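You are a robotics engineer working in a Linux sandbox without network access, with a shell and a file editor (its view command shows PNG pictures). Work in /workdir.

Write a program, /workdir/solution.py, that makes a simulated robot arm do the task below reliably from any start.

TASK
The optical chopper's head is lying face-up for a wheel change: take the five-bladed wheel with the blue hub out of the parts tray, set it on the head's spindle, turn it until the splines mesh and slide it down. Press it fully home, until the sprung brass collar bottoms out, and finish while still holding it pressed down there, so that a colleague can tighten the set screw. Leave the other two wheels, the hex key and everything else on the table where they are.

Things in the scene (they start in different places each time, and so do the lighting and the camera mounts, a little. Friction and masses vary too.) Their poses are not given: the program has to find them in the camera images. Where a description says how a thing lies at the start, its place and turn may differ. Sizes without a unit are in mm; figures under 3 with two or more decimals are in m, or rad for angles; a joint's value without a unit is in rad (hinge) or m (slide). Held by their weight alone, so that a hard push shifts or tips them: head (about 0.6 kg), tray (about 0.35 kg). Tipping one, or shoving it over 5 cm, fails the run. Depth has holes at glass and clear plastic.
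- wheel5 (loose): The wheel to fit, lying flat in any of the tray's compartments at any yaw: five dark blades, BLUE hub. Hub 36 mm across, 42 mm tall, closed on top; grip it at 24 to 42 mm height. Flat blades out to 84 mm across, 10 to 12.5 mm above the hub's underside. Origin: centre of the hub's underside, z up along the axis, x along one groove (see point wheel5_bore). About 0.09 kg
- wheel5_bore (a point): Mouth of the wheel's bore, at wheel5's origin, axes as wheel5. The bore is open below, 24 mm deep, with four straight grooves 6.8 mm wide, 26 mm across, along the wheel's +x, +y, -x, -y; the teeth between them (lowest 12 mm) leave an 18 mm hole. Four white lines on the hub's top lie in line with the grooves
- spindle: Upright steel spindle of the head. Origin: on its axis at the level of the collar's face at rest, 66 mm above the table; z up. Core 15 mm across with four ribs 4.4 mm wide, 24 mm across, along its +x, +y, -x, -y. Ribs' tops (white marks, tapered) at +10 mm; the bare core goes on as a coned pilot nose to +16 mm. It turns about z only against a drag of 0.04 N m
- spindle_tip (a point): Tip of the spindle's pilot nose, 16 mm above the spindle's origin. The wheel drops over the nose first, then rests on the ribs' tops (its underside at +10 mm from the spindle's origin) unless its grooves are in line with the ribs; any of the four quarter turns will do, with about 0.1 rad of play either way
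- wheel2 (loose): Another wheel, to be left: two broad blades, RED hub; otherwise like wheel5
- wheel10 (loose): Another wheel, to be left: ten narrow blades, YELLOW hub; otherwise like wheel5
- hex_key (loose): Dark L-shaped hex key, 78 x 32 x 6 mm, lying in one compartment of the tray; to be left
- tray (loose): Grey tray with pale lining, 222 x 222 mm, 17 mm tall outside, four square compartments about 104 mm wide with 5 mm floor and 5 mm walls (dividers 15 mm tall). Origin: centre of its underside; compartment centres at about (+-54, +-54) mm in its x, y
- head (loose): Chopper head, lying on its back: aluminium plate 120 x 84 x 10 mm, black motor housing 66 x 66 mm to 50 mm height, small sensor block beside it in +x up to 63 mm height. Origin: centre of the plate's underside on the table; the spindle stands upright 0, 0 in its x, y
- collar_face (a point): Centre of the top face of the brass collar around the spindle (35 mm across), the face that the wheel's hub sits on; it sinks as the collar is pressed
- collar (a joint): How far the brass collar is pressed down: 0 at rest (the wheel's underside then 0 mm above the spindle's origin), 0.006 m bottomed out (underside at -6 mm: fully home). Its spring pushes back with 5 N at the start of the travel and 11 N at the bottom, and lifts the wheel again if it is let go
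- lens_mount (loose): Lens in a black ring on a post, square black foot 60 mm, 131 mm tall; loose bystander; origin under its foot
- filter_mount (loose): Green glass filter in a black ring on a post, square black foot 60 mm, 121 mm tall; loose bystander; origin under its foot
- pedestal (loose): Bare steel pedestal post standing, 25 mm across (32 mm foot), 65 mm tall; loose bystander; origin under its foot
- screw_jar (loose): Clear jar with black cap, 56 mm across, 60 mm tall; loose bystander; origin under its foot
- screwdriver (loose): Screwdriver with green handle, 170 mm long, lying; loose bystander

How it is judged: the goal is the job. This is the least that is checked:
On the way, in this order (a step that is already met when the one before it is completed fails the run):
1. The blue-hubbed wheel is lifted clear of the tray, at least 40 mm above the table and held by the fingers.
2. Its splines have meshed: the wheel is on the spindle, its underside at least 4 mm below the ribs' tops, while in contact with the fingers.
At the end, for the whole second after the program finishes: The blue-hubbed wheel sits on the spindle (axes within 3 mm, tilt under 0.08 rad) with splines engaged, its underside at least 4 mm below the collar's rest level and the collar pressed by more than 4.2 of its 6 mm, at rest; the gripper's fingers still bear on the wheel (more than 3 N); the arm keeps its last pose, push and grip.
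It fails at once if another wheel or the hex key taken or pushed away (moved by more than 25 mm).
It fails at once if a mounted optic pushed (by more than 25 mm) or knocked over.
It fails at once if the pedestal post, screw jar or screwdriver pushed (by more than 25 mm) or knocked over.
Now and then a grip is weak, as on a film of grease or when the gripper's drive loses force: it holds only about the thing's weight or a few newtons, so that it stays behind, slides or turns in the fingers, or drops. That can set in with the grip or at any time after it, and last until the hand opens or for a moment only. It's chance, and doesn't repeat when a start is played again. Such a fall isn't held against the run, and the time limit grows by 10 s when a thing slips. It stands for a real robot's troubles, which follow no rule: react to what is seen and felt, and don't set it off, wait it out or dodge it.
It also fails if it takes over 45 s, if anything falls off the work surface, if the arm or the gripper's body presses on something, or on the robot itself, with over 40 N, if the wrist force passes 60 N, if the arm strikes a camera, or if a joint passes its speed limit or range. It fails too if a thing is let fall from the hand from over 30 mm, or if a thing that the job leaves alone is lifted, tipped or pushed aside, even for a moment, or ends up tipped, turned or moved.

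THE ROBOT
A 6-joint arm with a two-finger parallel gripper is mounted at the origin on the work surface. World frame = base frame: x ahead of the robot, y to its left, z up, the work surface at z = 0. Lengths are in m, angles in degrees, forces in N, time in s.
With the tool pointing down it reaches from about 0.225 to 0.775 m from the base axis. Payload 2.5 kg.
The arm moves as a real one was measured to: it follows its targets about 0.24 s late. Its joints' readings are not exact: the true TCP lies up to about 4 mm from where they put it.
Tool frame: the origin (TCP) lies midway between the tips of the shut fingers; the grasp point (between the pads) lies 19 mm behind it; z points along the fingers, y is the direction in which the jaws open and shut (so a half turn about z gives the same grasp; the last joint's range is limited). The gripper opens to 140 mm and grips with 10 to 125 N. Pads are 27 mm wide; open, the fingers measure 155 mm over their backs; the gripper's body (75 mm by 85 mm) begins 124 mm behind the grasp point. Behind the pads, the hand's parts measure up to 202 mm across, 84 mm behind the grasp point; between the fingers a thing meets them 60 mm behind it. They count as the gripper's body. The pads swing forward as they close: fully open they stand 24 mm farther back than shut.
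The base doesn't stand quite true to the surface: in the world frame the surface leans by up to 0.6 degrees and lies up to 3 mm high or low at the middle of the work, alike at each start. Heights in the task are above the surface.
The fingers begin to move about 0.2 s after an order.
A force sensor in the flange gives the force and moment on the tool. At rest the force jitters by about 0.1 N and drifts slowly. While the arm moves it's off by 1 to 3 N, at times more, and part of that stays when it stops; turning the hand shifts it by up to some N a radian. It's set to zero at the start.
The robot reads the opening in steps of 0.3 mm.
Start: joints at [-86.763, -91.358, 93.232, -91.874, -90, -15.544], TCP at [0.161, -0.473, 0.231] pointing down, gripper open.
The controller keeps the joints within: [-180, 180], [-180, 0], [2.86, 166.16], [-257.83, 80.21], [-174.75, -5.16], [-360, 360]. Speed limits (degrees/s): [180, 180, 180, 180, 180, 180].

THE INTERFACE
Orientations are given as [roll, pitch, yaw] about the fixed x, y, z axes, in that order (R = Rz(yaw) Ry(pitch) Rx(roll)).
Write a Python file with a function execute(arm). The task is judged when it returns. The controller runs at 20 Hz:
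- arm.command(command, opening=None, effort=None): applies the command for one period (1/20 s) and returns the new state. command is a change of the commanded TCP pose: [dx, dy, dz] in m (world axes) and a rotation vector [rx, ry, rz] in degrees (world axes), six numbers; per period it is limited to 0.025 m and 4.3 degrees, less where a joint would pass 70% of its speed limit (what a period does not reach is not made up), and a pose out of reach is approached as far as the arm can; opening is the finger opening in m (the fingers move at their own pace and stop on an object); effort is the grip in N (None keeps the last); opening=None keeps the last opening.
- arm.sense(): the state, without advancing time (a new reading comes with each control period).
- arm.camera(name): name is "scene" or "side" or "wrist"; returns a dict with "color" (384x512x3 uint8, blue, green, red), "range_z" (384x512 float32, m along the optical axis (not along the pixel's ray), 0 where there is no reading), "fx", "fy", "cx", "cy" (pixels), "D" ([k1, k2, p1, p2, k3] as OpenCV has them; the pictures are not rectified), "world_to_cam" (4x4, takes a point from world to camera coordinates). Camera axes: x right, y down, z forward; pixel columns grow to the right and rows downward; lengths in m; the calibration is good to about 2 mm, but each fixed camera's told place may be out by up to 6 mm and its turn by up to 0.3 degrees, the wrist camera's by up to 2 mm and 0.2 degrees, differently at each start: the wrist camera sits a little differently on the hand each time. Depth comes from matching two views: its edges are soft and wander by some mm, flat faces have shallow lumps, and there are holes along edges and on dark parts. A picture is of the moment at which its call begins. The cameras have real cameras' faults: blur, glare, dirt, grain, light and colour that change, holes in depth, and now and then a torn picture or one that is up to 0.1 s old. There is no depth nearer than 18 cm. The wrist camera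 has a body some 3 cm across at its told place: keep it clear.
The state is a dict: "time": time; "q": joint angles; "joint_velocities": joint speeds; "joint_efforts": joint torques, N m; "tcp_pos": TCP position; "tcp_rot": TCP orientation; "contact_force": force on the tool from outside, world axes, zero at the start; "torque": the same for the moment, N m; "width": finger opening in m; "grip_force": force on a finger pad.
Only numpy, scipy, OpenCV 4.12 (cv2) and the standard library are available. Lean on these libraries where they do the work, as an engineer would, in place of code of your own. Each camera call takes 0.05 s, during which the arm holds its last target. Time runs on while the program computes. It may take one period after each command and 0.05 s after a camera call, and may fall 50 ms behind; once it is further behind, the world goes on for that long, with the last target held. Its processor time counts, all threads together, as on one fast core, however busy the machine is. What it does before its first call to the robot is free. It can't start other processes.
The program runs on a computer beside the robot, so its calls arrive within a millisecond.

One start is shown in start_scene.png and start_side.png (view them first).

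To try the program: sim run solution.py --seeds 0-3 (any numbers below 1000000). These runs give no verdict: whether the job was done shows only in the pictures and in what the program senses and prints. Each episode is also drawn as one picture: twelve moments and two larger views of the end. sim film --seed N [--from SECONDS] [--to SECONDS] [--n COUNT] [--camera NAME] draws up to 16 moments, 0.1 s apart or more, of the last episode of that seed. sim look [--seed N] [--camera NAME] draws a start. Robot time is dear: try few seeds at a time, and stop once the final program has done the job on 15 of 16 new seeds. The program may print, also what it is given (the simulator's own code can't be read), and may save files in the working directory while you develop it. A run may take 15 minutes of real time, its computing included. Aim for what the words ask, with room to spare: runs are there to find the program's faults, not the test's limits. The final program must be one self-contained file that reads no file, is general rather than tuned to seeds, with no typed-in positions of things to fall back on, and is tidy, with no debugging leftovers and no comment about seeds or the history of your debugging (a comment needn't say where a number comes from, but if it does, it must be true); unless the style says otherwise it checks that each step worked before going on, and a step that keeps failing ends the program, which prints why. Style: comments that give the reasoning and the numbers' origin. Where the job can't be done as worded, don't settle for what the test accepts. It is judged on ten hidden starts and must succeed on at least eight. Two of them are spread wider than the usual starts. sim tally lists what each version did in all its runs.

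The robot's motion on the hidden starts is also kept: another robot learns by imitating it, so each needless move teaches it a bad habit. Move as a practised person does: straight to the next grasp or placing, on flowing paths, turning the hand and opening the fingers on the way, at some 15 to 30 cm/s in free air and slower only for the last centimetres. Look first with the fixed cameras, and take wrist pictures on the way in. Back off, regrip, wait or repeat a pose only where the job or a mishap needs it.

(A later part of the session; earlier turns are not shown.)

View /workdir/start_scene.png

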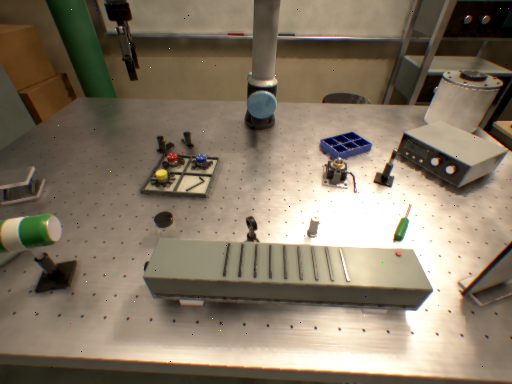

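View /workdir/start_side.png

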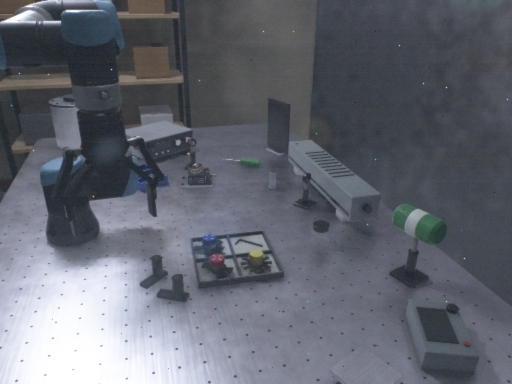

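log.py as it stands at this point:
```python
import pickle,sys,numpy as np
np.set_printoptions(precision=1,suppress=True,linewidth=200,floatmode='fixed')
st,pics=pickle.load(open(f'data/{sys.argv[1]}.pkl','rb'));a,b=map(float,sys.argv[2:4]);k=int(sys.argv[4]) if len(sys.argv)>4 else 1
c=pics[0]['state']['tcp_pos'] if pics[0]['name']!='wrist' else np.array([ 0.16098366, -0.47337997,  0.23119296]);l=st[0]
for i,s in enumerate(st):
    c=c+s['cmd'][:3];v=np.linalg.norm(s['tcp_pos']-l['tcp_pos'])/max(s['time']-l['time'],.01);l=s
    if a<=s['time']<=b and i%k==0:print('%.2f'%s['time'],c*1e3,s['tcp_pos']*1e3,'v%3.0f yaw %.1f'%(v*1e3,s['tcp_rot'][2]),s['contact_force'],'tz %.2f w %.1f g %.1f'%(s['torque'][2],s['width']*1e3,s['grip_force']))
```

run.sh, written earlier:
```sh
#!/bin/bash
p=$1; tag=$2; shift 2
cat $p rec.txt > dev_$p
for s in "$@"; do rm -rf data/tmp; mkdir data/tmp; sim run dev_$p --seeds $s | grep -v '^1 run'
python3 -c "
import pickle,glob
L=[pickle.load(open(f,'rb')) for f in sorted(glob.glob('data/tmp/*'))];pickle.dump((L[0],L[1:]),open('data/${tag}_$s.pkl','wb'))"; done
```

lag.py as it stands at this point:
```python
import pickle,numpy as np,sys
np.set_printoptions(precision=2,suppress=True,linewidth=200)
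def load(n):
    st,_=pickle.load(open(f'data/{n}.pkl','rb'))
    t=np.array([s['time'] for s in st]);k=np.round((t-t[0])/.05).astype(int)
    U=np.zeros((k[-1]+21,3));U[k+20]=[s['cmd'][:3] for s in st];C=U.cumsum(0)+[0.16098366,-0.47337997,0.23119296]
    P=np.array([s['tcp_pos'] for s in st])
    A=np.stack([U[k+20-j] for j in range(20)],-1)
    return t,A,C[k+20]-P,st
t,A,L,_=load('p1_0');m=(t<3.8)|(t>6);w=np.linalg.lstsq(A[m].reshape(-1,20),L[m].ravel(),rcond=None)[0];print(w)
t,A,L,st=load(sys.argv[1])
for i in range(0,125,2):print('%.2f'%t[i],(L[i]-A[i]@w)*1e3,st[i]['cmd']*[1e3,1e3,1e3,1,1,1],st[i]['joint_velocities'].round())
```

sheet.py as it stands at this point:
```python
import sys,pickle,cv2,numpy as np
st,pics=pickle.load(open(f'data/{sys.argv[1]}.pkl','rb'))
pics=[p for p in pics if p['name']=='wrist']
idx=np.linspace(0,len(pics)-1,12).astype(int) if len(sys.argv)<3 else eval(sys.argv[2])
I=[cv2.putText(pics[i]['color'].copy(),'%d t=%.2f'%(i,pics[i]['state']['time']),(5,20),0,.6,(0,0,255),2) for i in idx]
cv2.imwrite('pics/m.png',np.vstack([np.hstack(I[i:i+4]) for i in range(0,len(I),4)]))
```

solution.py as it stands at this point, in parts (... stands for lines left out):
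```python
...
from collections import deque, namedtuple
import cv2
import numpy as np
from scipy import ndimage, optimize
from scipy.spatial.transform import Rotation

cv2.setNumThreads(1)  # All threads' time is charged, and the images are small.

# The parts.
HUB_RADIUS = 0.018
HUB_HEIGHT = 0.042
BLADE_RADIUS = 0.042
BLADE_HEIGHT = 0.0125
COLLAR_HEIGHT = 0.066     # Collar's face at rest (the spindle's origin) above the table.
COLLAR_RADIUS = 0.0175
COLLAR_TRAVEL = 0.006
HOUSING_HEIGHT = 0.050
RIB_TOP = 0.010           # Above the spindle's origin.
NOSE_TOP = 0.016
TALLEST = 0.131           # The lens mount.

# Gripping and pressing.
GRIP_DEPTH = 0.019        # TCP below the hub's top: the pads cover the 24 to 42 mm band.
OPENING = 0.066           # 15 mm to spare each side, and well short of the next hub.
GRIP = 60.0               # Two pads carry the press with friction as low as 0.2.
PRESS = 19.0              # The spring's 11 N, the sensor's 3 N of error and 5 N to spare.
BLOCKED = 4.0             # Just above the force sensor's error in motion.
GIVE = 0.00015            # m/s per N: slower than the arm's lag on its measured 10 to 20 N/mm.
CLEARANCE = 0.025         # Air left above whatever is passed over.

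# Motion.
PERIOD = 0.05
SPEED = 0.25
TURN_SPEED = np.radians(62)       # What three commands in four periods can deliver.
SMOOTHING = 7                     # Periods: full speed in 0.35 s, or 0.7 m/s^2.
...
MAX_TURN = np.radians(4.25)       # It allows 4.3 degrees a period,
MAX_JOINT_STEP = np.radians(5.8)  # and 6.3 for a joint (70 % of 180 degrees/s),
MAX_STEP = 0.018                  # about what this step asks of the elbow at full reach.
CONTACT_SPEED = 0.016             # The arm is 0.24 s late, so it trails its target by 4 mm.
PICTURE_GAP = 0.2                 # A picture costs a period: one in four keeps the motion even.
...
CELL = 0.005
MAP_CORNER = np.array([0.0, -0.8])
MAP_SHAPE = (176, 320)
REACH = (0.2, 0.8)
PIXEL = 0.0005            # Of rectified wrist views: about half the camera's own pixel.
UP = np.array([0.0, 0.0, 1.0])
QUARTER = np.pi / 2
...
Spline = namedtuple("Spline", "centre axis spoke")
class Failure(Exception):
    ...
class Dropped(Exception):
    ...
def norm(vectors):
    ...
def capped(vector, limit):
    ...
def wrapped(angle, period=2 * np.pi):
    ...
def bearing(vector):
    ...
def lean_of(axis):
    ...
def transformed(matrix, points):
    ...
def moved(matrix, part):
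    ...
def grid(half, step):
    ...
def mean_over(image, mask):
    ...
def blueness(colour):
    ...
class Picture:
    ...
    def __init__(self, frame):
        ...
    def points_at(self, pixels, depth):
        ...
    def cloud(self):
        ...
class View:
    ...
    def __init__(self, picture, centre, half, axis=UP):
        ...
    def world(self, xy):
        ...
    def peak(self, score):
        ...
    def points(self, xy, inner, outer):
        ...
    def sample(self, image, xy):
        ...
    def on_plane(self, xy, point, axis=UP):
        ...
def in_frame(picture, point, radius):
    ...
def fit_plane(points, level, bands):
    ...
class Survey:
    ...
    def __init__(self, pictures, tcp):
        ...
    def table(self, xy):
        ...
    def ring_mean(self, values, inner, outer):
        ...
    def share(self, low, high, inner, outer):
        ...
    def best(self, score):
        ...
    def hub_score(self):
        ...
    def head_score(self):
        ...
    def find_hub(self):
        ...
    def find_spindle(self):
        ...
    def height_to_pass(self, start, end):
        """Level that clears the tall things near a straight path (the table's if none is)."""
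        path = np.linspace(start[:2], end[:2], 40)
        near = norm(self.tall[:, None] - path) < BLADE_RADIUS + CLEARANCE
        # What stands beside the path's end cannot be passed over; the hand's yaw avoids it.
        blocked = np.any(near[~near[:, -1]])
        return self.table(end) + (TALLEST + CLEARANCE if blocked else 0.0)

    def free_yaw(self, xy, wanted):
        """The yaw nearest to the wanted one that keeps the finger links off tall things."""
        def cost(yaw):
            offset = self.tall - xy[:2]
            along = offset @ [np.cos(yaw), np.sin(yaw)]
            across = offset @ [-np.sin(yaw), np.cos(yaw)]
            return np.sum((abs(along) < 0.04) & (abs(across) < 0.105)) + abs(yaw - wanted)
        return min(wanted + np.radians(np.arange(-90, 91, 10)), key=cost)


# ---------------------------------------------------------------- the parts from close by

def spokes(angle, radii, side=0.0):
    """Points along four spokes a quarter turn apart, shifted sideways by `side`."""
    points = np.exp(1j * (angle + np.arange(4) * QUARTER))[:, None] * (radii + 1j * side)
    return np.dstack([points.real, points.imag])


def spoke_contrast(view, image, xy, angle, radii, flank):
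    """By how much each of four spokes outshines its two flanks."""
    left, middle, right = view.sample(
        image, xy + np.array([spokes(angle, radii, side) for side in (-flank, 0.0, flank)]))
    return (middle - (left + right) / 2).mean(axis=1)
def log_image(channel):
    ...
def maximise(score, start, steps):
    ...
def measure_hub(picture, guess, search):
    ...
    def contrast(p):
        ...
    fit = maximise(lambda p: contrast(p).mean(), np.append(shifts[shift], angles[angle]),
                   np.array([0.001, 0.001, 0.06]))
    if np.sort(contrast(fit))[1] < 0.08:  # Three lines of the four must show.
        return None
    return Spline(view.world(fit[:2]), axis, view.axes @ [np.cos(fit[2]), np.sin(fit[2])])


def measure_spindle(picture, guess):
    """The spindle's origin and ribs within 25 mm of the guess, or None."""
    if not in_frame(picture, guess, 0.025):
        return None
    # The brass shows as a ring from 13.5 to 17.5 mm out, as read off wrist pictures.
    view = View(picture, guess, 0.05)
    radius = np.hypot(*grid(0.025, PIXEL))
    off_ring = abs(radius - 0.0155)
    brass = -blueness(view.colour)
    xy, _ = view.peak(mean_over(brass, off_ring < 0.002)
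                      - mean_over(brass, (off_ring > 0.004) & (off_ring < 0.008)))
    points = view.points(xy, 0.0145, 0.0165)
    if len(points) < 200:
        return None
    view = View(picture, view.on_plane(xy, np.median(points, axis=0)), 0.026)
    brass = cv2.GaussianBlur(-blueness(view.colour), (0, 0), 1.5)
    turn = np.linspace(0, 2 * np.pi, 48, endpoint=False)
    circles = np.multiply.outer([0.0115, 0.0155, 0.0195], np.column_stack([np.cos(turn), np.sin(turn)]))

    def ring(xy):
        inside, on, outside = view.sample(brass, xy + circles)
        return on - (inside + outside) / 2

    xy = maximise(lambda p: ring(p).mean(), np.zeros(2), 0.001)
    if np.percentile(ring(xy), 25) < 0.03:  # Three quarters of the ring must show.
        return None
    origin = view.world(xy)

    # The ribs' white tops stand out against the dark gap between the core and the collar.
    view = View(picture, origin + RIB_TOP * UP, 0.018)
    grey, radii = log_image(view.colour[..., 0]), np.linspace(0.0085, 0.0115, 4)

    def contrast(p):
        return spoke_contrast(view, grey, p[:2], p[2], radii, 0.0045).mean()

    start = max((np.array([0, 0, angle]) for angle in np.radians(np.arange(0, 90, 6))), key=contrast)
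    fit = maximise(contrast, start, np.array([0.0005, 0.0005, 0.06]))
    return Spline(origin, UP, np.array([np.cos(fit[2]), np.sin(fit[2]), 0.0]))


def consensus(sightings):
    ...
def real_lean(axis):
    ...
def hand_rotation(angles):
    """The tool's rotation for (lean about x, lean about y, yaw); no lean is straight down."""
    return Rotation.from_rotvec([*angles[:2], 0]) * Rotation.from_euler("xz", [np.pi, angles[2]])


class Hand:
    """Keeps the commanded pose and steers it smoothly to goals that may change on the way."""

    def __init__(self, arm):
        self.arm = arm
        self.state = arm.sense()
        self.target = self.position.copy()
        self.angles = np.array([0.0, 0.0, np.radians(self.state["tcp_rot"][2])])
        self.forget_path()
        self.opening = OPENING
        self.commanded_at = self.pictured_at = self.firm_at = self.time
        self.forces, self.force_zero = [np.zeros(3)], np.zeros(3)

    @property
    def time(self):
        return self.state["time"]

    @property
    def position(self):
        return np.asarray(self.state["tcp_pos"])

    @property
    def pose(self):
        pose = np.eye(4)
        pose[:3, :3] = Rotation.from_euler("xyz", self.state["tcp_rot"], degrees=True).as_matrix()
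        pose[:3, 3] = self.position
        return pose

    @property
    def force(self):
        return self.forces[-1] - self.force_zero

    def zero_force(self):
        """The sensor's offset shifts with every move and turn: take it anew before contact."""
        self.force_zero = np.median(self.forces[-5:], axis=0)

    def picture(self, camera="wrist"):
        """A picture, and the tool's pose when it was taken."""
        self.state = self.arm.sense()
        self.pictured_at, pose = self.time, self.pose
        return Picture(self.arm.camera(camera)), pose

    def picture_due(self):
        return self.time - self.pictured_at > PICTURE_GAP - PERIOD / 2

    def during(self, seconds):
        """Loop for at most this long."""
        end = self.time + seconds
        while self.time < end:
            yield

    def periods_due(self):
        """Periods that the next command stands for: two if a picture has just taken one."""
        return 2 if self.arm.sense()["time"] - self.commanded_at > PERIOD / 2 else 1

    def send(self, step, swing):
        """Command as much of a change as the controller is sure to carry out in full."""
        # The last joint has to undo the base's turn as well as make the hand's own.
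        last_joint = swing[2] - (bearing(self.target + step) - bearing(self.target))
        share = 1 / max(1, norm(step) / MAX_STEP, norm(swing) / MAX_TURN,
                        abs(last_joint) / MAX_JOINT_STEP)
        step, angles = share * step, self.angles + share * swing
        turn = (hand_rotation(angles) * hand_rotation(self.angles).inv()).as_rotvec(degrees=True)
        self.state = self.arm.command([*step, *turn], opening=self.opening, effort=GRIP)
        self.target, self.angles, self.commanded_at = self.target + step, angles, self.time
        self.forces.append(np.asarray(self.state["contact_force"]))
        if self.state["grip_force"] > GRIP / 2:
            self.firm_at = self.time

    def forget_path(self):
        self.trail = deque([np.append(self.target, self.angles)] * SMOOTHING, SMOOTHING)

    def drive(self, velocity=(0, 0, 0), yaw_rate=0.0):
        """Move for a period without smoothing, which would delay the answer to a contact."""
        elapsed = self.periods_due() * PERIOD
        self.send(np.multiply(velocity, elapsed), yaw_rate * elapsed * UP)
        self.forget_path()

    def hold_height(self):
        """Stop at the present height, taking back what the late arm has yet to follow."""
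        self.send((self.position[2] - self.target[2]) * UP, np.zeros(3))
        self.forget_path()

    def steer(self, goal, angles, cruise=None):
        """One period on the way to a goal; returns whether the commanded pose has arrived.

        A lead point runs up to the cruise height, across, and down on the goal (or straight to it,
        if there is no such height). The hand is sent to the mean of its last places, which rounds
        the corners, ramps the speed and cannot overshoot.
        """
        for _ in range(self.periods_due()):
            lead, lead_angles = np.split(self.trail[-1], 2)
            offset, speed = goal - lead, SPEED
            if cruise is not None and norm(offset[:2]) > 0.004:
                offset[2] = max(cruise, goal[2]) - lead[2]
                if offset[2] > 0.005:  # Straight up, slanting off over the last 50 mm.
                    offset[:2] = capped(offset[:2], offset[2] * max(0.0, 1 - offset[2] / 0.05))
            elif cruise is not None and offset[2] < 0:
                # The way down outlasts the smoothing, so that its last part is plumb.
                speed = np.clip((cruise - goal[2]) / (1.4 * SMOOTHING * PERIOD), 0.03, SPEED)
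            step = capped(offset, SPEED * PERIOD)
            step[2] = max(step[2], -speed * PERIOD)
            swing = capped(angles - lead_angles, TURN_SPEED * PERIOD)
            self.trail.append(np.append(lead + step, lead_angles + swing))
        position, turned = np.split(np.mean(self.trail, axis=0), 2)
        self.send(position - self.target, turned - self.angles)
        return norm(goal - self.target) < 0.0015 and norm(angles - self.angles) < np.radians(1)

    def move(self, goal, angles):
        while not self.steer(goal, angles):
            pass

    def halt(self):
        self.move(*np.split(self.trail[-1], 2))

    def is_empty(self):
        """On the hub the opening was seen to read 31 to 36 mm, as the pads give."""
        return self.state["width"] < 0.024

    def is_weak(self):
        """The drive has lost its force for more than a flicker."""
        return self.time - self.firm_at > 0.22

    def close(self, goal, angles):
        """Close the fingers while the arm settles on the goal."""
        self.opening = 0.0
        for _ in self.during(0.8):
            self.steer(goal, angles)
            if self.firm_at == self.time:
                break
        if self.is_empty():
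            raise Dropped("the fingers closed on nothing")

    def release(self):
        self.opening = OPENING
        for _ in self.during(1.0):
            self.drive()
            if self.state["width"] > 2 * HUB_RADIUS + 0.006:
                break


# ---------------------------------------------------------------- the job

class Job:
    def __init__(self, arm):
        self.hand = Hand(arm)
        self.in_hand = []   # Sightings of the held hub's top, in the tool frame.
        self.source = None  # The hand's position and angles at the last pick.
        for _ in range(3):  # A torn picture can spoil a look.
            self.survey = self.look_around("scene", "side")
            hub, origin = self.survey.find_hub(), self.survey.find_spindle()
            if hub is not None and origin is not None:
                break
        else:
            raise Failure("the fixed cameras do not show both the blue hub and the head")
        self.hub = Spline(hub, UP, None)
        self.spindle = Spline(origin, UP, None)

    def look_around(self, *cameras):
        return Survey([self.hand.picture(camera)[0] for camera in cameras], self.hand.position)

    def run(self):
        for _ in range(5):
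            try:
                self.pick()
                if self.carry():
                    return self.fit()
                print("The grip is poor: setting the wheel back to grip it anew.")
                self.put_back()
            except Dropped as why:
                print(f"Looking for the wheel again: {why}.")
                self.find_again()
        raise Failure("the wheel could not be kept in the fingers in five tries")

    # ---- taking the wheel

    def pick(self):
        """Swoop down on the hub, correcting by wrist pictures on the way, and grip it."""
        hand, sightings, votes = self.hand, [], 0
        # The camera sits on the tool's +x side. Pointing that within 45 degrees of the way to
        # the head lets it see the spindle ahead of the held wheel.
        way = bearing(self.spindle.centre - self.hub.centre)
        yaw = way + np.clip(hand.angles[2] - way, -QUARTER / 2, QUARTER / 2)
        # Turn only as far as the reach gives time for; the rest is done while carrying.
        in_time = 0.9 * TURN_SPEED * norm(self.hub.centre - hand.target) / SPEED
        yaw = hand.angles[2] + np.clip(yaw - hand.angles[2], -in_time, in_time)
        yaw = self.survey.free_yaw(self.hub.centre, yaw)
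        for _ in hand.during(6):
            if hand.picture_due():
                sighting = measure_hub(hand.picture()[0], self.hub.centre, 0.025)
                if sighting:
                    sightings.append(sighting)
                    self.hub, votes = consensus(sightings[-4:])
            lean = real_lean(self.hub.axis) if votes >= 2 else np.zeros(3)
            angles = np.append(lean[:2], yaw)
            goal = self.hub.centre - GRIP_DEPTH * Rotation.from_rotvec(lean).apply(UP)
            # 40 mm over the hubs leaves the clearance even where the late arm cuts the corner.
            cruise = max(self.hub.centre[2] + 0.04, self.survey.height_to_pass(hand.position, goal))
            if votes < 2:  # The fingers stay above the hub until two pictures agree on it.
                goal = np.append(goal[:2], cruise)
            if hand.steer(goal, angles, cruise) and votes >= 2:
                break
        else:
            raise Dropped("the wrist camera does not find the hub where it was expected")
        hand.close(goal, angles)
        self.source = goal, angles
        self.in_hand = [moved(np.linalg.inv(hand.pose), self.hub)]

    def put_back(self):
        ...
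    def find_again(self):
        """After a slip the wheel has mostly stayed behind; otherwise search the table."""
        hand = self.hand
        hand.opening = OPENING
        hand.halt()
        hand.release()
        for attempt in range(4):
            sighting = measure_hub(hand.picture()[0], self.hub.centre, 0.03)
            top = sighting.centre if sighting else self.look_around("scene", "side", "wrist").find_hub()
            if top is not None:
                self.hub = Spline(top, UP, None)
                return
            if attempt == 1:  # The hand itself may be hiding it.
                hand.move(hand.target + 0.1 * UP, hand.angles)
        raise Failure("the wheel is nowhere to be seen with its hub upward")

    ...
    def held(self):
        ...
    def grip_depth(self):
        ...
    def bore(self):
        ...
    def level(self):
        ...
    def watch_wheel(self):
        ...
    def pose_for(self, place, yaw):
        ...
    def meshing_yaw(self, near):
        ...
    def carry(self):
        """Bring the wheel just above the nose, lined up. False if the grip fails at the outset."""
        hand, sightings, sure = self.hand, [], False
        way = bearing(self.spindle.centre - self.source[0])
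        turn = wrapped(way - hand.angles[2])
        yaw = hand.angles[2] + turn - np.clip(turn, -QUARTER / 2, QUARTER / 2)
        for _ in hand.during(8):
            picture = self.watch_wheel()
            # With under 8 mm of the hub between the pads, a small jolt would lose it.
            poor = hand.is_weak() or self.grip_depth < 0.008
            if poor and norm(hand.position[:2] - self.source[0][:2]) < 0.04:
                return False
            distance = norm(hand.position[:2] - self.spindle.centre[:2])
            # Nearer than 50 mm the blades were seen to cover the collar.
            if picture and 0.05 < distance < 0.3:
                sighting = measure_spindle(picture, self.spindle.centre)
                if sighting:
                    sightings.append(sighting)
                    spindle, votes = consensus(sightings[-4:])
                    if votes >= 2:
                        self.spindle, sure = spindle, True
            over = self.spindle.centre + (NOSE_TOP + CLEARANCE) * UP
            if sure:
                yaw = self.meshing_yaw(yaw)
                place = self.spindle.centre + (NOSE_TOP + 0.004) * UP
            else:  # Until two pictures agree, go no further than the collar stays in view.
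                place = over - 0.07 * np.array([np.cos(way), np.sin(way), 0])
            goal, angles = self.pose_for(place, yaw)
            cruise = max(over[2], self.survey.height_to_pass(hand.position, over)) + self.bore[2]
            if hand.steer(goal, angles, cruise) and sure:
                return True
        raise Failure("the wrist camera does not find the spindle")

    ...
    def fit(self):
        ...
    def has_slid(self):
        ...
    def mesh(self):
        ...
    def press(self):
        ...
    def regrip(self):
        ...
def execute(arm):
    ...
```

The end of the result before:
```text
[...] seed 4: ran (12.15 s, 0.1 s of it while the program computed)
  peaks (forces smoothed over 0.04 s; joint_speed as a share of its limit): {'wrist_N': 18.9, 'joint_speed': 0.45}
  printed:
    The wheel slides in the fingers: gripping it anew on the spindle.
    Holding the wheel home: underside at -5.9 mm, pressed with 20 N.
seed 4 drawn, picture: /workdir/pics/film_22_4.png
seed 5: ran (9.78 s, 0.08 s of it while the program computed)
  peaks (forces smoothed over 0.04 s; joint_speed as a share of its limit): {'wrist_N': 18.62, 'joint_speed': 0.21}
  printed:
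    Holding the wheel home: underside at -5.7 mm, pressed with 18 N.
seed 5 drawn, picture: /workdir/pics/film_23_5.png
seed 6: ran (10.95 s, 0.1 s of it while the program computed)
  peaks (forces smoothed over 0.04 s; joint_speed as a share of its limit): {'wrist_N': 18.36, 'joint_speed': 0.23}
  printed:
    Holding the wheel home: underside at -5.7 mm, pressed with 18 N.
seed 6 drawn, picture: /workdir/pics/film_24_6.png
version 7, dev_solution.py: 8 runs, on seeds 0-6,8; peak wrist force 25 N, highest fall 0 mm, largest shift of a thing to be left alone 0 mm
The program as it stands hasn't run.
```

```bash
cd /workdir; cat > plot.py <<'E'
import pickle,sys,numpy as np,cv2
rows=[]
for n in sys.argv[1:]:
    st,pics=pickle.load(open(f'data/{n}.pkl','rb'));t=np.array([s['time'] for s in st]);P=np.array([s['tcp_pos'] for s in st])
    I=np.full((300,900,3),255,'u1');T=max(12,t[-1])
    for k in range(int(T)+1):cv2.line(I,(int(k/T*900),0),(int(k/T*900),300),(230,)*3)
    v=np.r_[0,np.linalg.norm(np.diff(P,axis=0),axis=1)/np.diff(t)]
    for i,(y,c,l) in enumerate(((P[:,2]*1e3,(255,0,0),'z'),(v*1e3,(0,160,0),'speed'),([s['tcp_rot'][2]+100 for s in st],(0,0,0),'yaw'),([s['contact_force'][2]*5 for s in st],(0,0,255),'Fz'),([s['grip_force'] for s in st],(255,0,255),'grip'),([s['width']*1e3 for s in st],(0,180,255),'width'))):
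        cv2.polylines(I,[np.c_[t/T*900,280-np.array(y)].astype('i4')],False,c,1,16);cv2.putText(I,l,(500+60*i,15),0,.5,c)
    cv2.putText(I,n,(400,15),0,.5,(0,0,0));rows.append(I)
if len(rows)%2:rows.append(0*I)
cv2.imwrite('pics/m.png',np.vstack([np.hstack(rows[i:i+2]) for i in range(0,len(rows),2)]))
E
python3 plot.py b_{0,1,2,3,4,5,6,8}; python3 log.py b_4 6.5 11
```

View /workdir/pics/m.png

```text
6.50 [523.5 135.6  97.9] [523.4 135.6 101.7] v 16 yaw 32.9 [ 6.8 -0.2 -0.8] tz 0.08 w 33.4 g 38.9
6.60 [523.5 135.6  96.3] [523.4 135.6 100.0] v 17 yaw 32.9 [ 6.9  0.0 -0.4] tz 0.08 w 33.4 g 38.9
6.65 [523.5 135.6  95.5] [523.4 135.6  99.3] v 15 yaw 32.9 [ 6.9 -0.7 -0.5] tz 0.08 w 33.4 g 38.9
6.70 [523.5 135.6  94.7] [523.4 135.6  98.5] v 16 yaw 32.9 [ 7.4 -0.8 -1.1] tz 0.09 w 33.4 g 38.9
6.80 [523.5 135.6  93.1] [523.4 135.6  96.8] v 17 yaw 32.9 [ 7.1  0.1 -0.9] tz 0.07 w 33.4 g 38.9
6.85 [523.5 135.6  92.3] [523.4 135.6  96.1] v 15 yaw 32.9 [ 7.2 -0.0 -0.8] tz 0.08 w 33.4 g 38.9
6.90 [523.5 135.6  91.5] [523.4 135.6  95.3] v 16 yaw 32.9 [ 7.7 -0.2 -0.9] tz 0.07 w 33.4 g 38.9
7.00 [523.5 135.6  89.9] [523.4 135.6  93.6] v 17 yaw 32.9 [ 7.1 -0.6 -1.1] tz 0.08 w 33.4 g 38.9
7.05 [523.5 135.6  89.1] [523.4 135.6  92.9] v 15 yaw 32.9 [ 6.8 -0.0 -0.6] tz 0.07 w 33.4 g 38.9
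7.10 [523.5 135.6  88.3] [523.4 135.6  92.1] v 16 yaw 32.9 [ 6.8 -0.4 -0.6] tz 0.07 w 33.4 g 38.9
7.20 [523.5 135.6  86.7] [523.4 135.6  90.4] v 17 yaw 32.9 [ 7.4 -0.3 -1.0] tz 0.08 w 33.4 g 38.9
7.25 [523.5 135.6  85.9] [523.4 135.6  89.7] v 15 yaw 32.9 [ 7.3  0.1 -0.8] tz 0.08 w 33.4 g 38.9
7.30 [523.5 135.6  85.1] [523.4 135.6  88.9] v 16 yaw 32.9 [ 7.9 -0.0 -0.6] tz 0.08 w 33.4 g 38.9
7.40 [523.5 135.6  83.5] [523.6 135.6  87.4] v 15 yaw 32.9 [6.3 0.5 4.1] tz 0.07 w 33.4 g 38.5
7.45 [523.5 135.6  82.7] [523.7 135.6  86.8] v 12 yaw 32.9 [5.6 0.2 4.5] tz 0.08 w 33.4 g 38.5
7.50 [523.5 135.6  81.9] [523.7 135.6  86.1] v 15 yaw 32.9 [5.4 0.6 4.9] tz 0.06 w 33.4 g 38.7
7.60 [523.5 135.6  80.3] [523.8 135.7  84.5] v 16 yaw 32.9 [6.2 1.0 4.8] tz 0.05 w 33.7 g 39.2
7.65 [523.5 135.6  80.2] [523.8 135.7  83.8] v 15 yaw 32.9 [6.0 1.0 4.8] tz 0.07 w 33.7 g 39.0
7.70 [523.5 135.6  80.1] [523.8 135.7  83.0] v 15 yaw 32.9 [6.3 0.8 4.6] tz 0.06 w 33.7 g 38.9
7.80 [523.5 135.6  79.9] [523.8 135.7  81.8] v 12 yaw 32.9 [6.9 1.0 4.4] tz 0.07 w 33.7 g 38.9
7.85 [523.5 135.6  79.8] [523.8 135.7  81.3] v  8 yaw 32.9 [6.9 1.1 4.6] tz 0.08 w 33.7 g 38.9
7.90 [523.5 135.6  79.7] [523.8 135.7  81.0] v  6 yaw 32.9 [7.0 1.4 4.5] tz 0.08 w 33.7 g 38.9
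8.00 [523.5 135.6  78.1] [523.8 135.7  80.6] v  5 yaw 32.9 [6.6 1.6 4.7] tz 0.08 w 33.7 g 38.9
8.05 [523.5 135.6  77.3] [523.8 135.7  80.3] v  5 yaw 32.9 [6.8 1.4 4.8] tz 0.07 w 33.7 g 38.9
8.10 [523.5 135.6  76.5] [523.8 135.7  79.9] v  8 yaw 32.9 [6.3 1.1 4.7] tz 0.08 w 33.7 g 38.9
8.20 [523.5 135.6  74.9] [523.8 135.7  78.7] v 12 yaw 32.9 [6.9 1.4 4.6] tz 0.09 w 33.9 g 38.9
8.25 [523.5 135.6  74.8] [523.8 135.7  78.1] v 12 yaw 32.9 [6.7 1.6 5.3] tz 0.07 w 33.9 g 38.9
8.30 [523.5 135.6  74.7] [523.8 135.7  77.4] v 14 yaw 32.9 [6.3 1.7 5.3] tz 0.06 w 33.9 g 38.9
8.40 [523.5 135.6  77.4] [523.8 135.7  76.3] v 11 yaw 32.9 [6.4 1.4 4.8] tz 0.08 w 33.9 g 38.9
8.45 [523.5 135.6  78.2] [523.7 135.7  76.0] v  5 yaw 32.9 [6.7 1.4 4.4] tz 0.09 w 33.9 g 38.9
8.50 [523.5 135.6  79.0] [523.7 135.7  76.3] v  5 yaw 32.9 [6.1 1.4 4.4] tz 0.08 w 33.9 g 38.9
8.55 [523.5 135.6  79.8] [523.7 135.7  76.8] v 10 yaw 32.9 [6.7 1.1 3.7] tz 0.09 w 33.9 g 38.9
8.60 [523.5 135.6  80.6] [523.7 135.7  77.4] v 13 yaw 32.9 [ 7.2 -0.6 -0.9] tz 0.07 w 33.9 g 38.5
8.65 [523.5 135.6  77.4] [523.5 135.6  77.9] v 10 yaw 32.9 [ 7.1 -0.5 -1.4] tz 0.07 w 33.9 g 38.5
8.70 [523.5 135.6  77.4] [523.5 135.6  78.4] v 10 yaw 32.9 [ 7.2 -0.3 -1.0] tz 0.07 w 33.9 g 38.5
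8.75 [523.5 135.6  77.4] [523.5 135.6  78.4] v  1 yaw 32.9 [ 7.0 -0.3 -1.3] tz 0.08 w 33.9 g 38.5
8.80 [523.5 135.6  77.4] [523.5 135.6  78.2] v  4 yaw 32.9 [ 7.2 -0.3 -1.1] tz 0.07 w 33.9 g 38.5
8.85 [523.5 135.6  77.4] [523.4 135.6  78.0] v  5 yaw 32.9 [ 6.8 -0.6 -1.3] tz 0.07 w 33.9 g 38.5
8.90 [523.5 135.6  77.4] [523.5 135.6  77.8] v  3 yaw 32.9 [ 7.1 -0.5  0.3] tz 0.07 w 43.9 g 0.0
9.00 [523.7 135.5  79.9] [523.5 135.6  77.6] v  2 yaw 32.9 [ 7.1 -0.7  0.0] tz 0.08 w 65.4 g 0.0
9.05 [523.8 135.5  81.1] [523.5 135.6  77.7] v  1 yaw 32.9 [ 6.5 -0.5 -0.0] tz 0.07 w 66.0 g 0.0
9.10 [524.0 135.5  82.3] [523.5 135.5  78.1] v  9 yaw 32.9 [ 7.2 -0.5  0.4] tz 0.08 w 66.0 g 0.0
9.15 [524.1 135.5  83.5] [523.6 135.5  78.8] v 15 yaw 32.9 [7.1 0.3 0.5] tz 0.08 w 66.0 g 0.0
9.20 [524.2 135.5  84.7] [523.7 135.5  79.7] v 18 yaw 32.9 [6.6 0.3 0.5] tz 0.07 w 66.0 g 0.0
9.25 [524.3 135.5  85.9] [523.8 135.5  80.7] v 20 yaw 32.9 [ 6.9 -0.1  0.1] tz 0.08 w 66.0 g 0.0
9.30 [524.3 135.5  85.9] [523.9 135.5  81.8] v 22 yaw 32.9 [ 6.6 -0.4 -0.2] tz 0.08 w 66.0 g 0.0
9.35 [524.3 135.5  85.9] [524.0 135.5  82.9] v 22 yaw 32.9 [ 6.4 -0.2  0.3] tz 0.06 w 66.0 g 0.0
9.40 [524.3 135.5  85.9] [524.1 135.5  83.8] v 18 yaw 32.9 [6.6 0.1 0.1] tz 0.07 w 66.0 g 0.0
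9.45 [524.3 135.5  85.9] [524.2 135.5  84.4] v 13 yaw 32.9 [ 6.9 -0.3  0.5] tz 0.06 w 56.0 g 0.0
9.50 [524.3 135.5  85.9] [524.2 135.5  84.9] v  9 yaw 32.9 [ 6.8 -0.3  0.2] tz 0.08 w 43.6 g 0.0
9.55 [524.3 135.5  85.9] [524.3 135.5  85.3] v  8 yaw 32.9 [ 6.8 -0.8  4.1] tz 0.09 w 32.6 g 58.4
9.60 [524.3 135.5  85.1] [524.4 135.5  85.7] v  7 yaw 32.9 [ 6.4 -0.4  0.3] tz 0.06 w 32.6 g 60.0
9.70 [524.3 135.5  83.5] [524.4 135.5  85.6] v  0 yaw 32.9 [ 6.9 -0.4  2.1] tz 0.08 w 32.6 g 59.9
9.75 [524.3 135.5  82.7] [524.4 135.5  85.5] v  2 yaw 32.9 [ 6.0 -0.4  4.1] tz 0.08 w 32.6 g 60.1
9.80 [524.3 135.5  81.9] [524.4 135.5  85.2] v  7 yaw 32.9 [ 6.0 -0.8  4.3] tz 0.07 w 32.6 g 60.1
9.90 [524.3 135.5  80.3] [524.4 135.5  84.1] v 11 yaw 32.9 [ 4.9 -0.5  5.3] tz 0.08 w 32.6 g 60.2
9.95 [524.3 135.5  79.5] [524.4 135.5  83.5] v 12 yaw 32.9 [ 4.9 -0.5  5.9] tz 0.08 w 32.6 g 60.3
10.00 [524.3 135.5  78.7] [524.4 135.5  82.8] v 14 yaw 32.9 [ 4.4 -0.4  6.6] tz 0.08 w 32.6 g 60.3
10.10 [524.3 135.5  78.6] [524.5 135.5  81.3] v 15 yaw 32.9 [3.9 0.3 7.8] tz 0.07 w 32.6 g 60.5
10.15 [524.3 135.5  78.5] [524.4 135.5  80.7] v 12 yaw 32.9 [ 3.2 -0.3  8.9] tz 0.08 w 32.6 g 60.5
10.20 [524.3 135.5  78.4] [524.5 135.5  80.3] v  9 yaw 32.9 [3.3 0.5 9.5] tz 0.07 w 32.6 g 60.6
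10.30 [524.3 135.5  78.3] [524.5 135.5  79.6] v  6 yaw 32.9 [ 2.6 -0.1 10.1] tz 0.07 w 32.6 g 60.6
10.35 [524.3 135.5  78.2] [524.5 135.5  79.5] v  3 yaw 32.9 [ 1.8 -0.1 13.1] tz 0.09 w 32.6 g 60.9
10.40 [524.3 135.5  78.2] [524.6 135.5  79.4] v  2 yaw 32.9 [ 1.9  0.0 14.1] tz 0.06 w 32.6 g 61.0
10.50 [524.3 135.5  78.2] [524.7 135.5  79.4] v  1 yaw 32.9 [ 1.3 -0.5 16.2] tz 0.07 w 32.6 g 61.2
10.55 [524.3 135.5  78.1] [524.8 135.5  79.4] v  1 yaw 32.9 [ 1.3 -0.2 17.1] tz 0.08 w 32.6 g 61.3
10.60 [524.3 135.5  78.1] [524.8 135.5  79.4] v  1 yaw 32.9 [ 1.3 -0.2 17.5] tz 0.06 w 32.6 g 61.3
10.70 [524.3 135.5  78.1] [524.8 135.5  79.4] v  0 yaw 32.9 [ 1.0 -0.1 18.2] tz 0.08 w 32.6 g 61.4
10.75 [524.3 135.5  78.1] [524.8 135.5  79.4] v  0 yaw 32.9 [ 0.9  0.1 18.1] tz 0.06 w 32.6 g 61.4
10.80 [524.3 135.5  78.1] [524.8 135.5  79.4] v  0 yaw 32.9 [ 0.9 -0.3 18.4] tz 0.07 w 32.6 g 61.4
```

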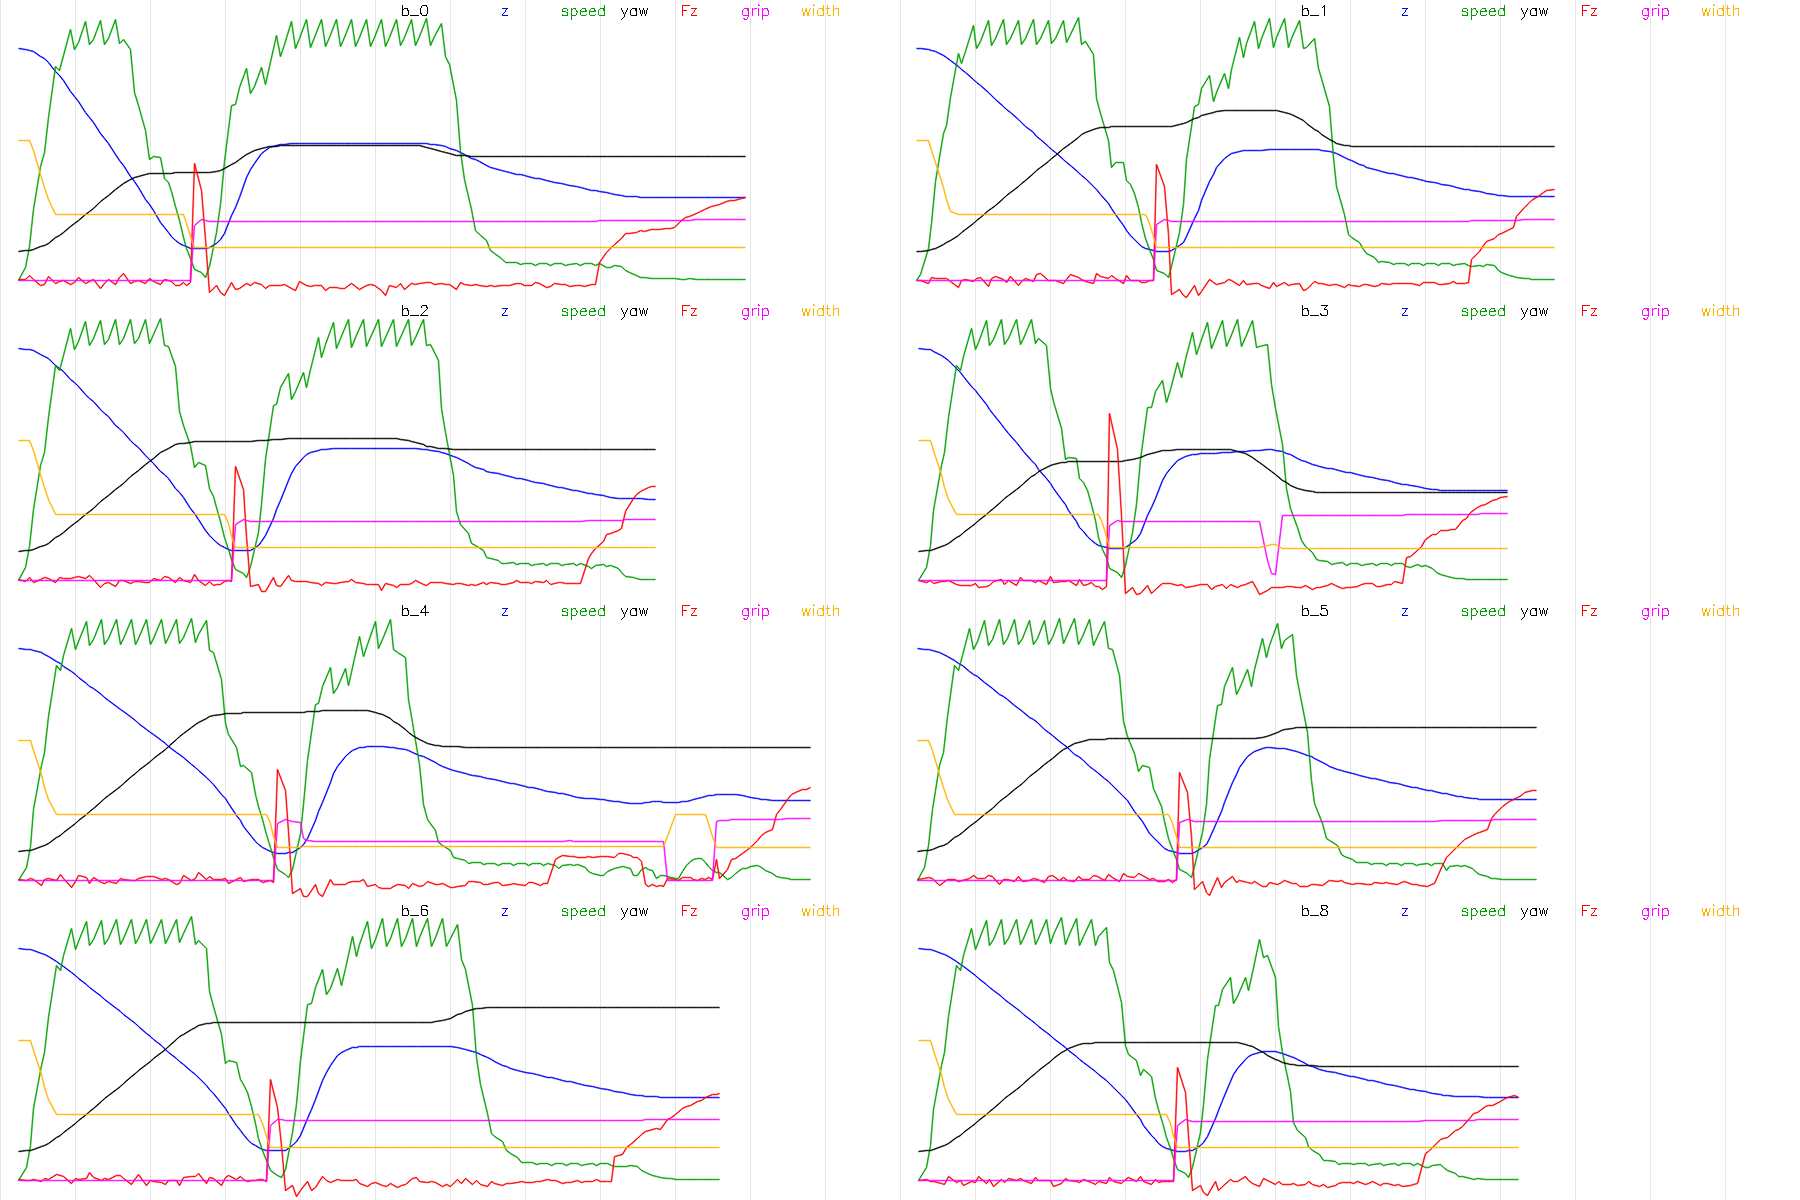

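```bash
cd /workdir; python3 - <<'E'
s=open('solution.py').read()
def R(a,b):
    global s
    assert s.count(a)==1,a
    s=s.replace(a,b)
R('''PRESS = 19.0 ''','''FIRST_GRIP = 25.0         # Pads swing forward as they squeeze: at 60 N they pushed the tray with 30 N.
PRESS = 19.0 ''')
R("        self.opening = OPENING\n        self.commanded_at","        self.opening, self.effort = OPENING, GRIP\n        self.commanded_at")
R("effort=GRIP)","effort=self.effort)")
R('''> GRIP / 2:''','''> 0.75 * FIRST_GRIP:''')
R('''        """Close the fingers while the arm settles on the goal."""
        self.opening = 0.0
''','''        """Close gently while the arm settles on the goal; the full grip comes with the next move."""
        self.opening, self.effort = 0.0, FIRST_GRIP
''')
R('''                break
        if self.is_empty():''','''                break
        self.effort = GRIP
        if self.is_empty():''')
R('''        # The camera sits on the tool's +x side. Pointing that within 45 degrees of the way to
        # the head lets it see the spindle ahead of the held wheel.
        way = bearing(self.spindle.centre - self.hub.centre)
        yaw = way + np.clip(hand.angles[2] - way, -QUARTER / 2, QUARTER / 2)
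''','''        yaw = hand.angles[2] if self.on_spindle() else self.viewing_yaw(np.radians(55))
''')
R("in_time = 0.9 * TURN_SPEED * norm(self.hub.centre - hand.target) / SPEED","in_time = TURN_SPEED * norm(self.hub.centre - hand.target) / SPEED")
R('''        way = bearing(self.spindle.centre - self.source[0])
        turn = wrapped(way - hand.angles[2])
        yaw = hand.angles[2] + turn - np.clip(turn, -QUARTER / 2, QUARTER / 2)
''','''        way = bearing(self.spindle.centre - self.hub.centre)
        yaw = self.viewing_yaw(np.radians(80))
''')
R('''    # ---- taking the wheel
''','''    # ---- taking the wheel

    def on_spindle(self):
        """Whether the wheel, after a fall, lies over the nose."""
        return norm(self.hub.centre[:2] - self.spindle.centre[:2]) < 0.004

    def viewing_yaw(self, slack):
        """The nearest yaw that points the tool's x within `slack` of the way to the head.

        The camera sits on that side, and so sees the spindle ahead of the held wheel.
        """
        way = bearing(self.spindle.centre - self.hub.centre)
        turn = wrapped(way - self.hand.angles[2])
        return self.hand.angles[2] + turn - np.clip(turn, -slack, slack)
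''')
R("if self.carry():\n","if self.on_spindle() or self.carry():\n")
a=s.index('    def free_yaw');b=s.index('# ---------------------------------------------------------------- the parts from close')
s=s[:a]+'''    def free_yaw(self, xy, wanted):
        """The yaw nearest to the wanted one that keeps the hand off its neighbours."""
        raised = self.xy[self.height > 0.04]

        def in_the_way(things, yaw, half_width, inner, outer):
            offset = things - xy[:2]
            along = abs(offset @ [np.cos(yaw), np.sin(yaw)])
            across = abs(offset @ [-np.sin(yaw), np.cos(yaw)])
            return np.sum((along < half_width) & (across > inner) & (across < outer))

        def cost(yaw):  # The links, 202 mm across, meet only tall things; the pads any.
            return (in_the_way(self.tall, yaw, 0.04, 0, 0.105)
                    + in_the_way(raised, yaw, 0.02, 0.035, 0.055) + 3 * abs(yaw - wanted))

        return min(wanted + np.radians(np.arange(-90, 91, 10)), key=cost)


'''+s[b:]
R('''def measure_spindle(''','''def search_hub(picture):
    """The blue hub anywhere in a wrist picture: a blue patch of its size that bears the lines."""
    blue = (blueness(cv2.blur(picture.colour, (5, 5))) > 0.1).astype(np.uint8)
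    _, labels, stats, _ = cv2.connectedComponentsWithStats(blue)
    for label in 1 + np.flatnonzero(stats[1:, cv2.CC_STAT_AREA] > 120):
        rows, cols = np.nonzero((labels == label) & (picture.depth > 0))
        points = picture.points_at(np.column_stack([cols, rows]), picture.depth[rows, cols])
        if len(points) > 60 and norm(points.std(axis=0)) < 1.2 * HUB_RADIUS:
            hub = measure_hub(picture, np.median(points, axis=0), 0.01)
            if hub:
                return hub
    return None


def measure_spindle(''')
R('''"""After a slip the wheel has mostly stayed behind; otherwise search the table."""''','''"""Stop and look for the lost wheel: under the hand first, then all over the table."""''')
R("sighting = measure_hub(hand.picture()[0], self.hub.centre, 0.03)","sighting = search_hub(hand.picture()[0])")
R("BLADE_HEIGHT = 0.0125\n","")
open('solution.py','w').write(s)
E
cat > inj.sh <<'X'
#!/bin/bash
# inj.sh tag seed dangle dx dropcond
cat solution.py > inj.py; cat >> inj.py <<E

_ms=measure_spindle;_n=[0]
def measure_spindle(p,g):
    s=_ms(p,g)
    if s is None or _n[0]: return s
    return Spline(s.centre+[$4,0,0],UP,Rotation.from_euler('z',$3,degrees=True).apply(s.spoke))
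_mesh=Job.mesh
def _m(self):
    _n[0]=1;return _mesh(self)
Job.mesh=_m
_ww=Job.watch_wheel;_d=[0]
def _w(self):
    h=self.hand;far=norm(h.position[:2]-self.hub.centre[:2]);left=norm(h.position[:2]-self.spindle.centre[:2])
    if _d[0]==0 and (${5:-False}): h.opening=.045;_d[0]=h.time;print('inject drop',h.time)
    elif _d[0]>0 and h.time>_d[0]+.25: h.opening=0.;_d[0]=-1
    return _ww(self)
Job.watch_wheel=_w
_pick=Job.pick
def _p(self):
    print('pick',round(self.hand.time,2),self.hub.centre.round(4));_pick(self);print(' got',self.hub.centre.round(4),self.hub.axis.round(2))
Job.pick=_p
E
./run.sh inj.py $1 $2
X
chmod +x inj.sh; ./inj.sh c 3 -30 0; ./inj.sh c 5 0 0.006; ./inj.sh c 7 0 0 "far>0.15"; ./inj.sh c 9 0 0 "far>0.005";  ./inj.sh c 8 0 0 "left<.005 and self.level<0.021"; python3 plot.py c_{3,5,7,9,8}; sim tally | tail -6
```

View /workdir/pics/m.png

```text
seed 3: ran (12.77 s, 0.07 s of it while the program computed)
  peaks (forces smoothed over 0.04 s; joint_speed as a share of its limit): {'wrist_N': 25.87, 'joint_speed': 0.21}
  printed:
    pick 0.05 [ 0.4125 -0.2175  0.0479]
     got [ 0.4106 -0.2171  0.049 ] [0.01 0.   1.  ]
    Holding the wheel home: underside at -6.0 mm, pressed with 18 N.
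seed 3 drawn, picture: /workdir/pics/film_25_3.png
seed 5: ran (13.52 s, 0.07 s of it while the program computed)
  peaks (forces smoothed over 0.04 s; joint_speed as a share of its limit): {'wrist_N': 18.28, 'joint_speed': 0.21}
  printed:
    pick 0.05 [ 0.5775 -0.0425  0.0512]
     got [ 0.5772 -0.0402  0.0441] [0.01 0.   1.  ]
    The wheel stopped at 16.2 mm: lifting it to look again.
    Holding the wheel home: underside at -5.6 mm, pressed with 18 N.
seed 5 drawn, picture: /workdir/pics/film_26_5.png
seed 7: ran (13.17 s, 0.07 s of it while the program computed)
  peaks (forces smoothed over 0.04 s; joint_speed as a share of its limit): {'wrist_N': 22.08, 'joint_speed': 0.47}
  printed:
    pick 0.05 [ 0.4425 -0.2475  0.0529]
     got [ 0.4429 -0.253   0.0488] [ 0.01 -0.    1.  ]
    inject drop 4.1
    Looking for the wheel again: it slipped out of the fingers.
    pick 5.25 [0.5275 0.0175 0.045 ]
     got [0.5306 0.0165 0.0422] [ 0.02 -0.    1.  ]
    Holding the wheel home: underside at -5.9 mm, pressed with 18 N.
seed 7 drawn, picture: /workdir/pics/film_27_7.png
seed 9: ran (13.87 s, 0.12 s of it while the program computed)
  peaks (forces smoothed over 0.04 s; joint_speed as a share of its limit): {'wrist_N': 21.0, 'joint_speed': 0.37}
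  printed:
    pick 0.05 [ 0.6325 -0.1225  0.0474]
     got [ 0.6383 -0.1291  0.0458] [0. 0. 1.]
    inject drop 4.4
    Looking for the wheel again: it slipped out of the fingers.
    pick 5.6 [0.5875 0.0025 0.0417]
     got [ 0.59   -0.0024  0.0407] [0. 0. 1.]
    Holding the wheel home: underside at -5.9 mm, pressed with 21 N.
seed 9 drawn, picture: /workdir/pics/film_28_9.png
seed 8: ran (9.12 s, 0.07 s of it while the program computed)
  peaks (forces smoothed over 0.04 s; joint_speed as a share of its limit): {'wrist_N': 17.72, 'joint_speed': 0.33}
  printed:
    pick 0.05 [ 0.6025 -0.0825  0.0464]
     got [ 0.5976 -0.0803  0.0461] [0.01 0.01 1.  ]
    inject drop 5.725
    Holding the wheel home: underside at -5.8 mm, pressed with 18 N.
seed 8 drawn, picture: /workdir/pics/film_29_8.png
version 8, dev_inj.py: 1 runs, on seeds 3; peak wrist force 26 N, highest fall 0 mm, largest shift of a thing to be left alone 0 mm
version 9, dev_inj.py: 1 runs, on seeds 5; peak wrist force 18 N, highest fall 0 mm, largest shift of a thing to be left alone 0 mm
version 10, dev_inj.py: 1 runs, on seeds 7; peak wrist force 22 N, highest fall 85 mm, largest shift of a thing to be left alone 0 mm
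version 11, dev_inj.py: 1 runs, on seeds 9; peak wrist force 21 N, highest fall 56 mm, largest shift of a thing to be left alone 0 mm
version 12, dev_inj.py: 1 runs, on seeds 8; peak wrist force 18 N, highest fall 8 mm, largest shift of a thing to be left alone 0 mm
The program as it stands hasn't run.
```

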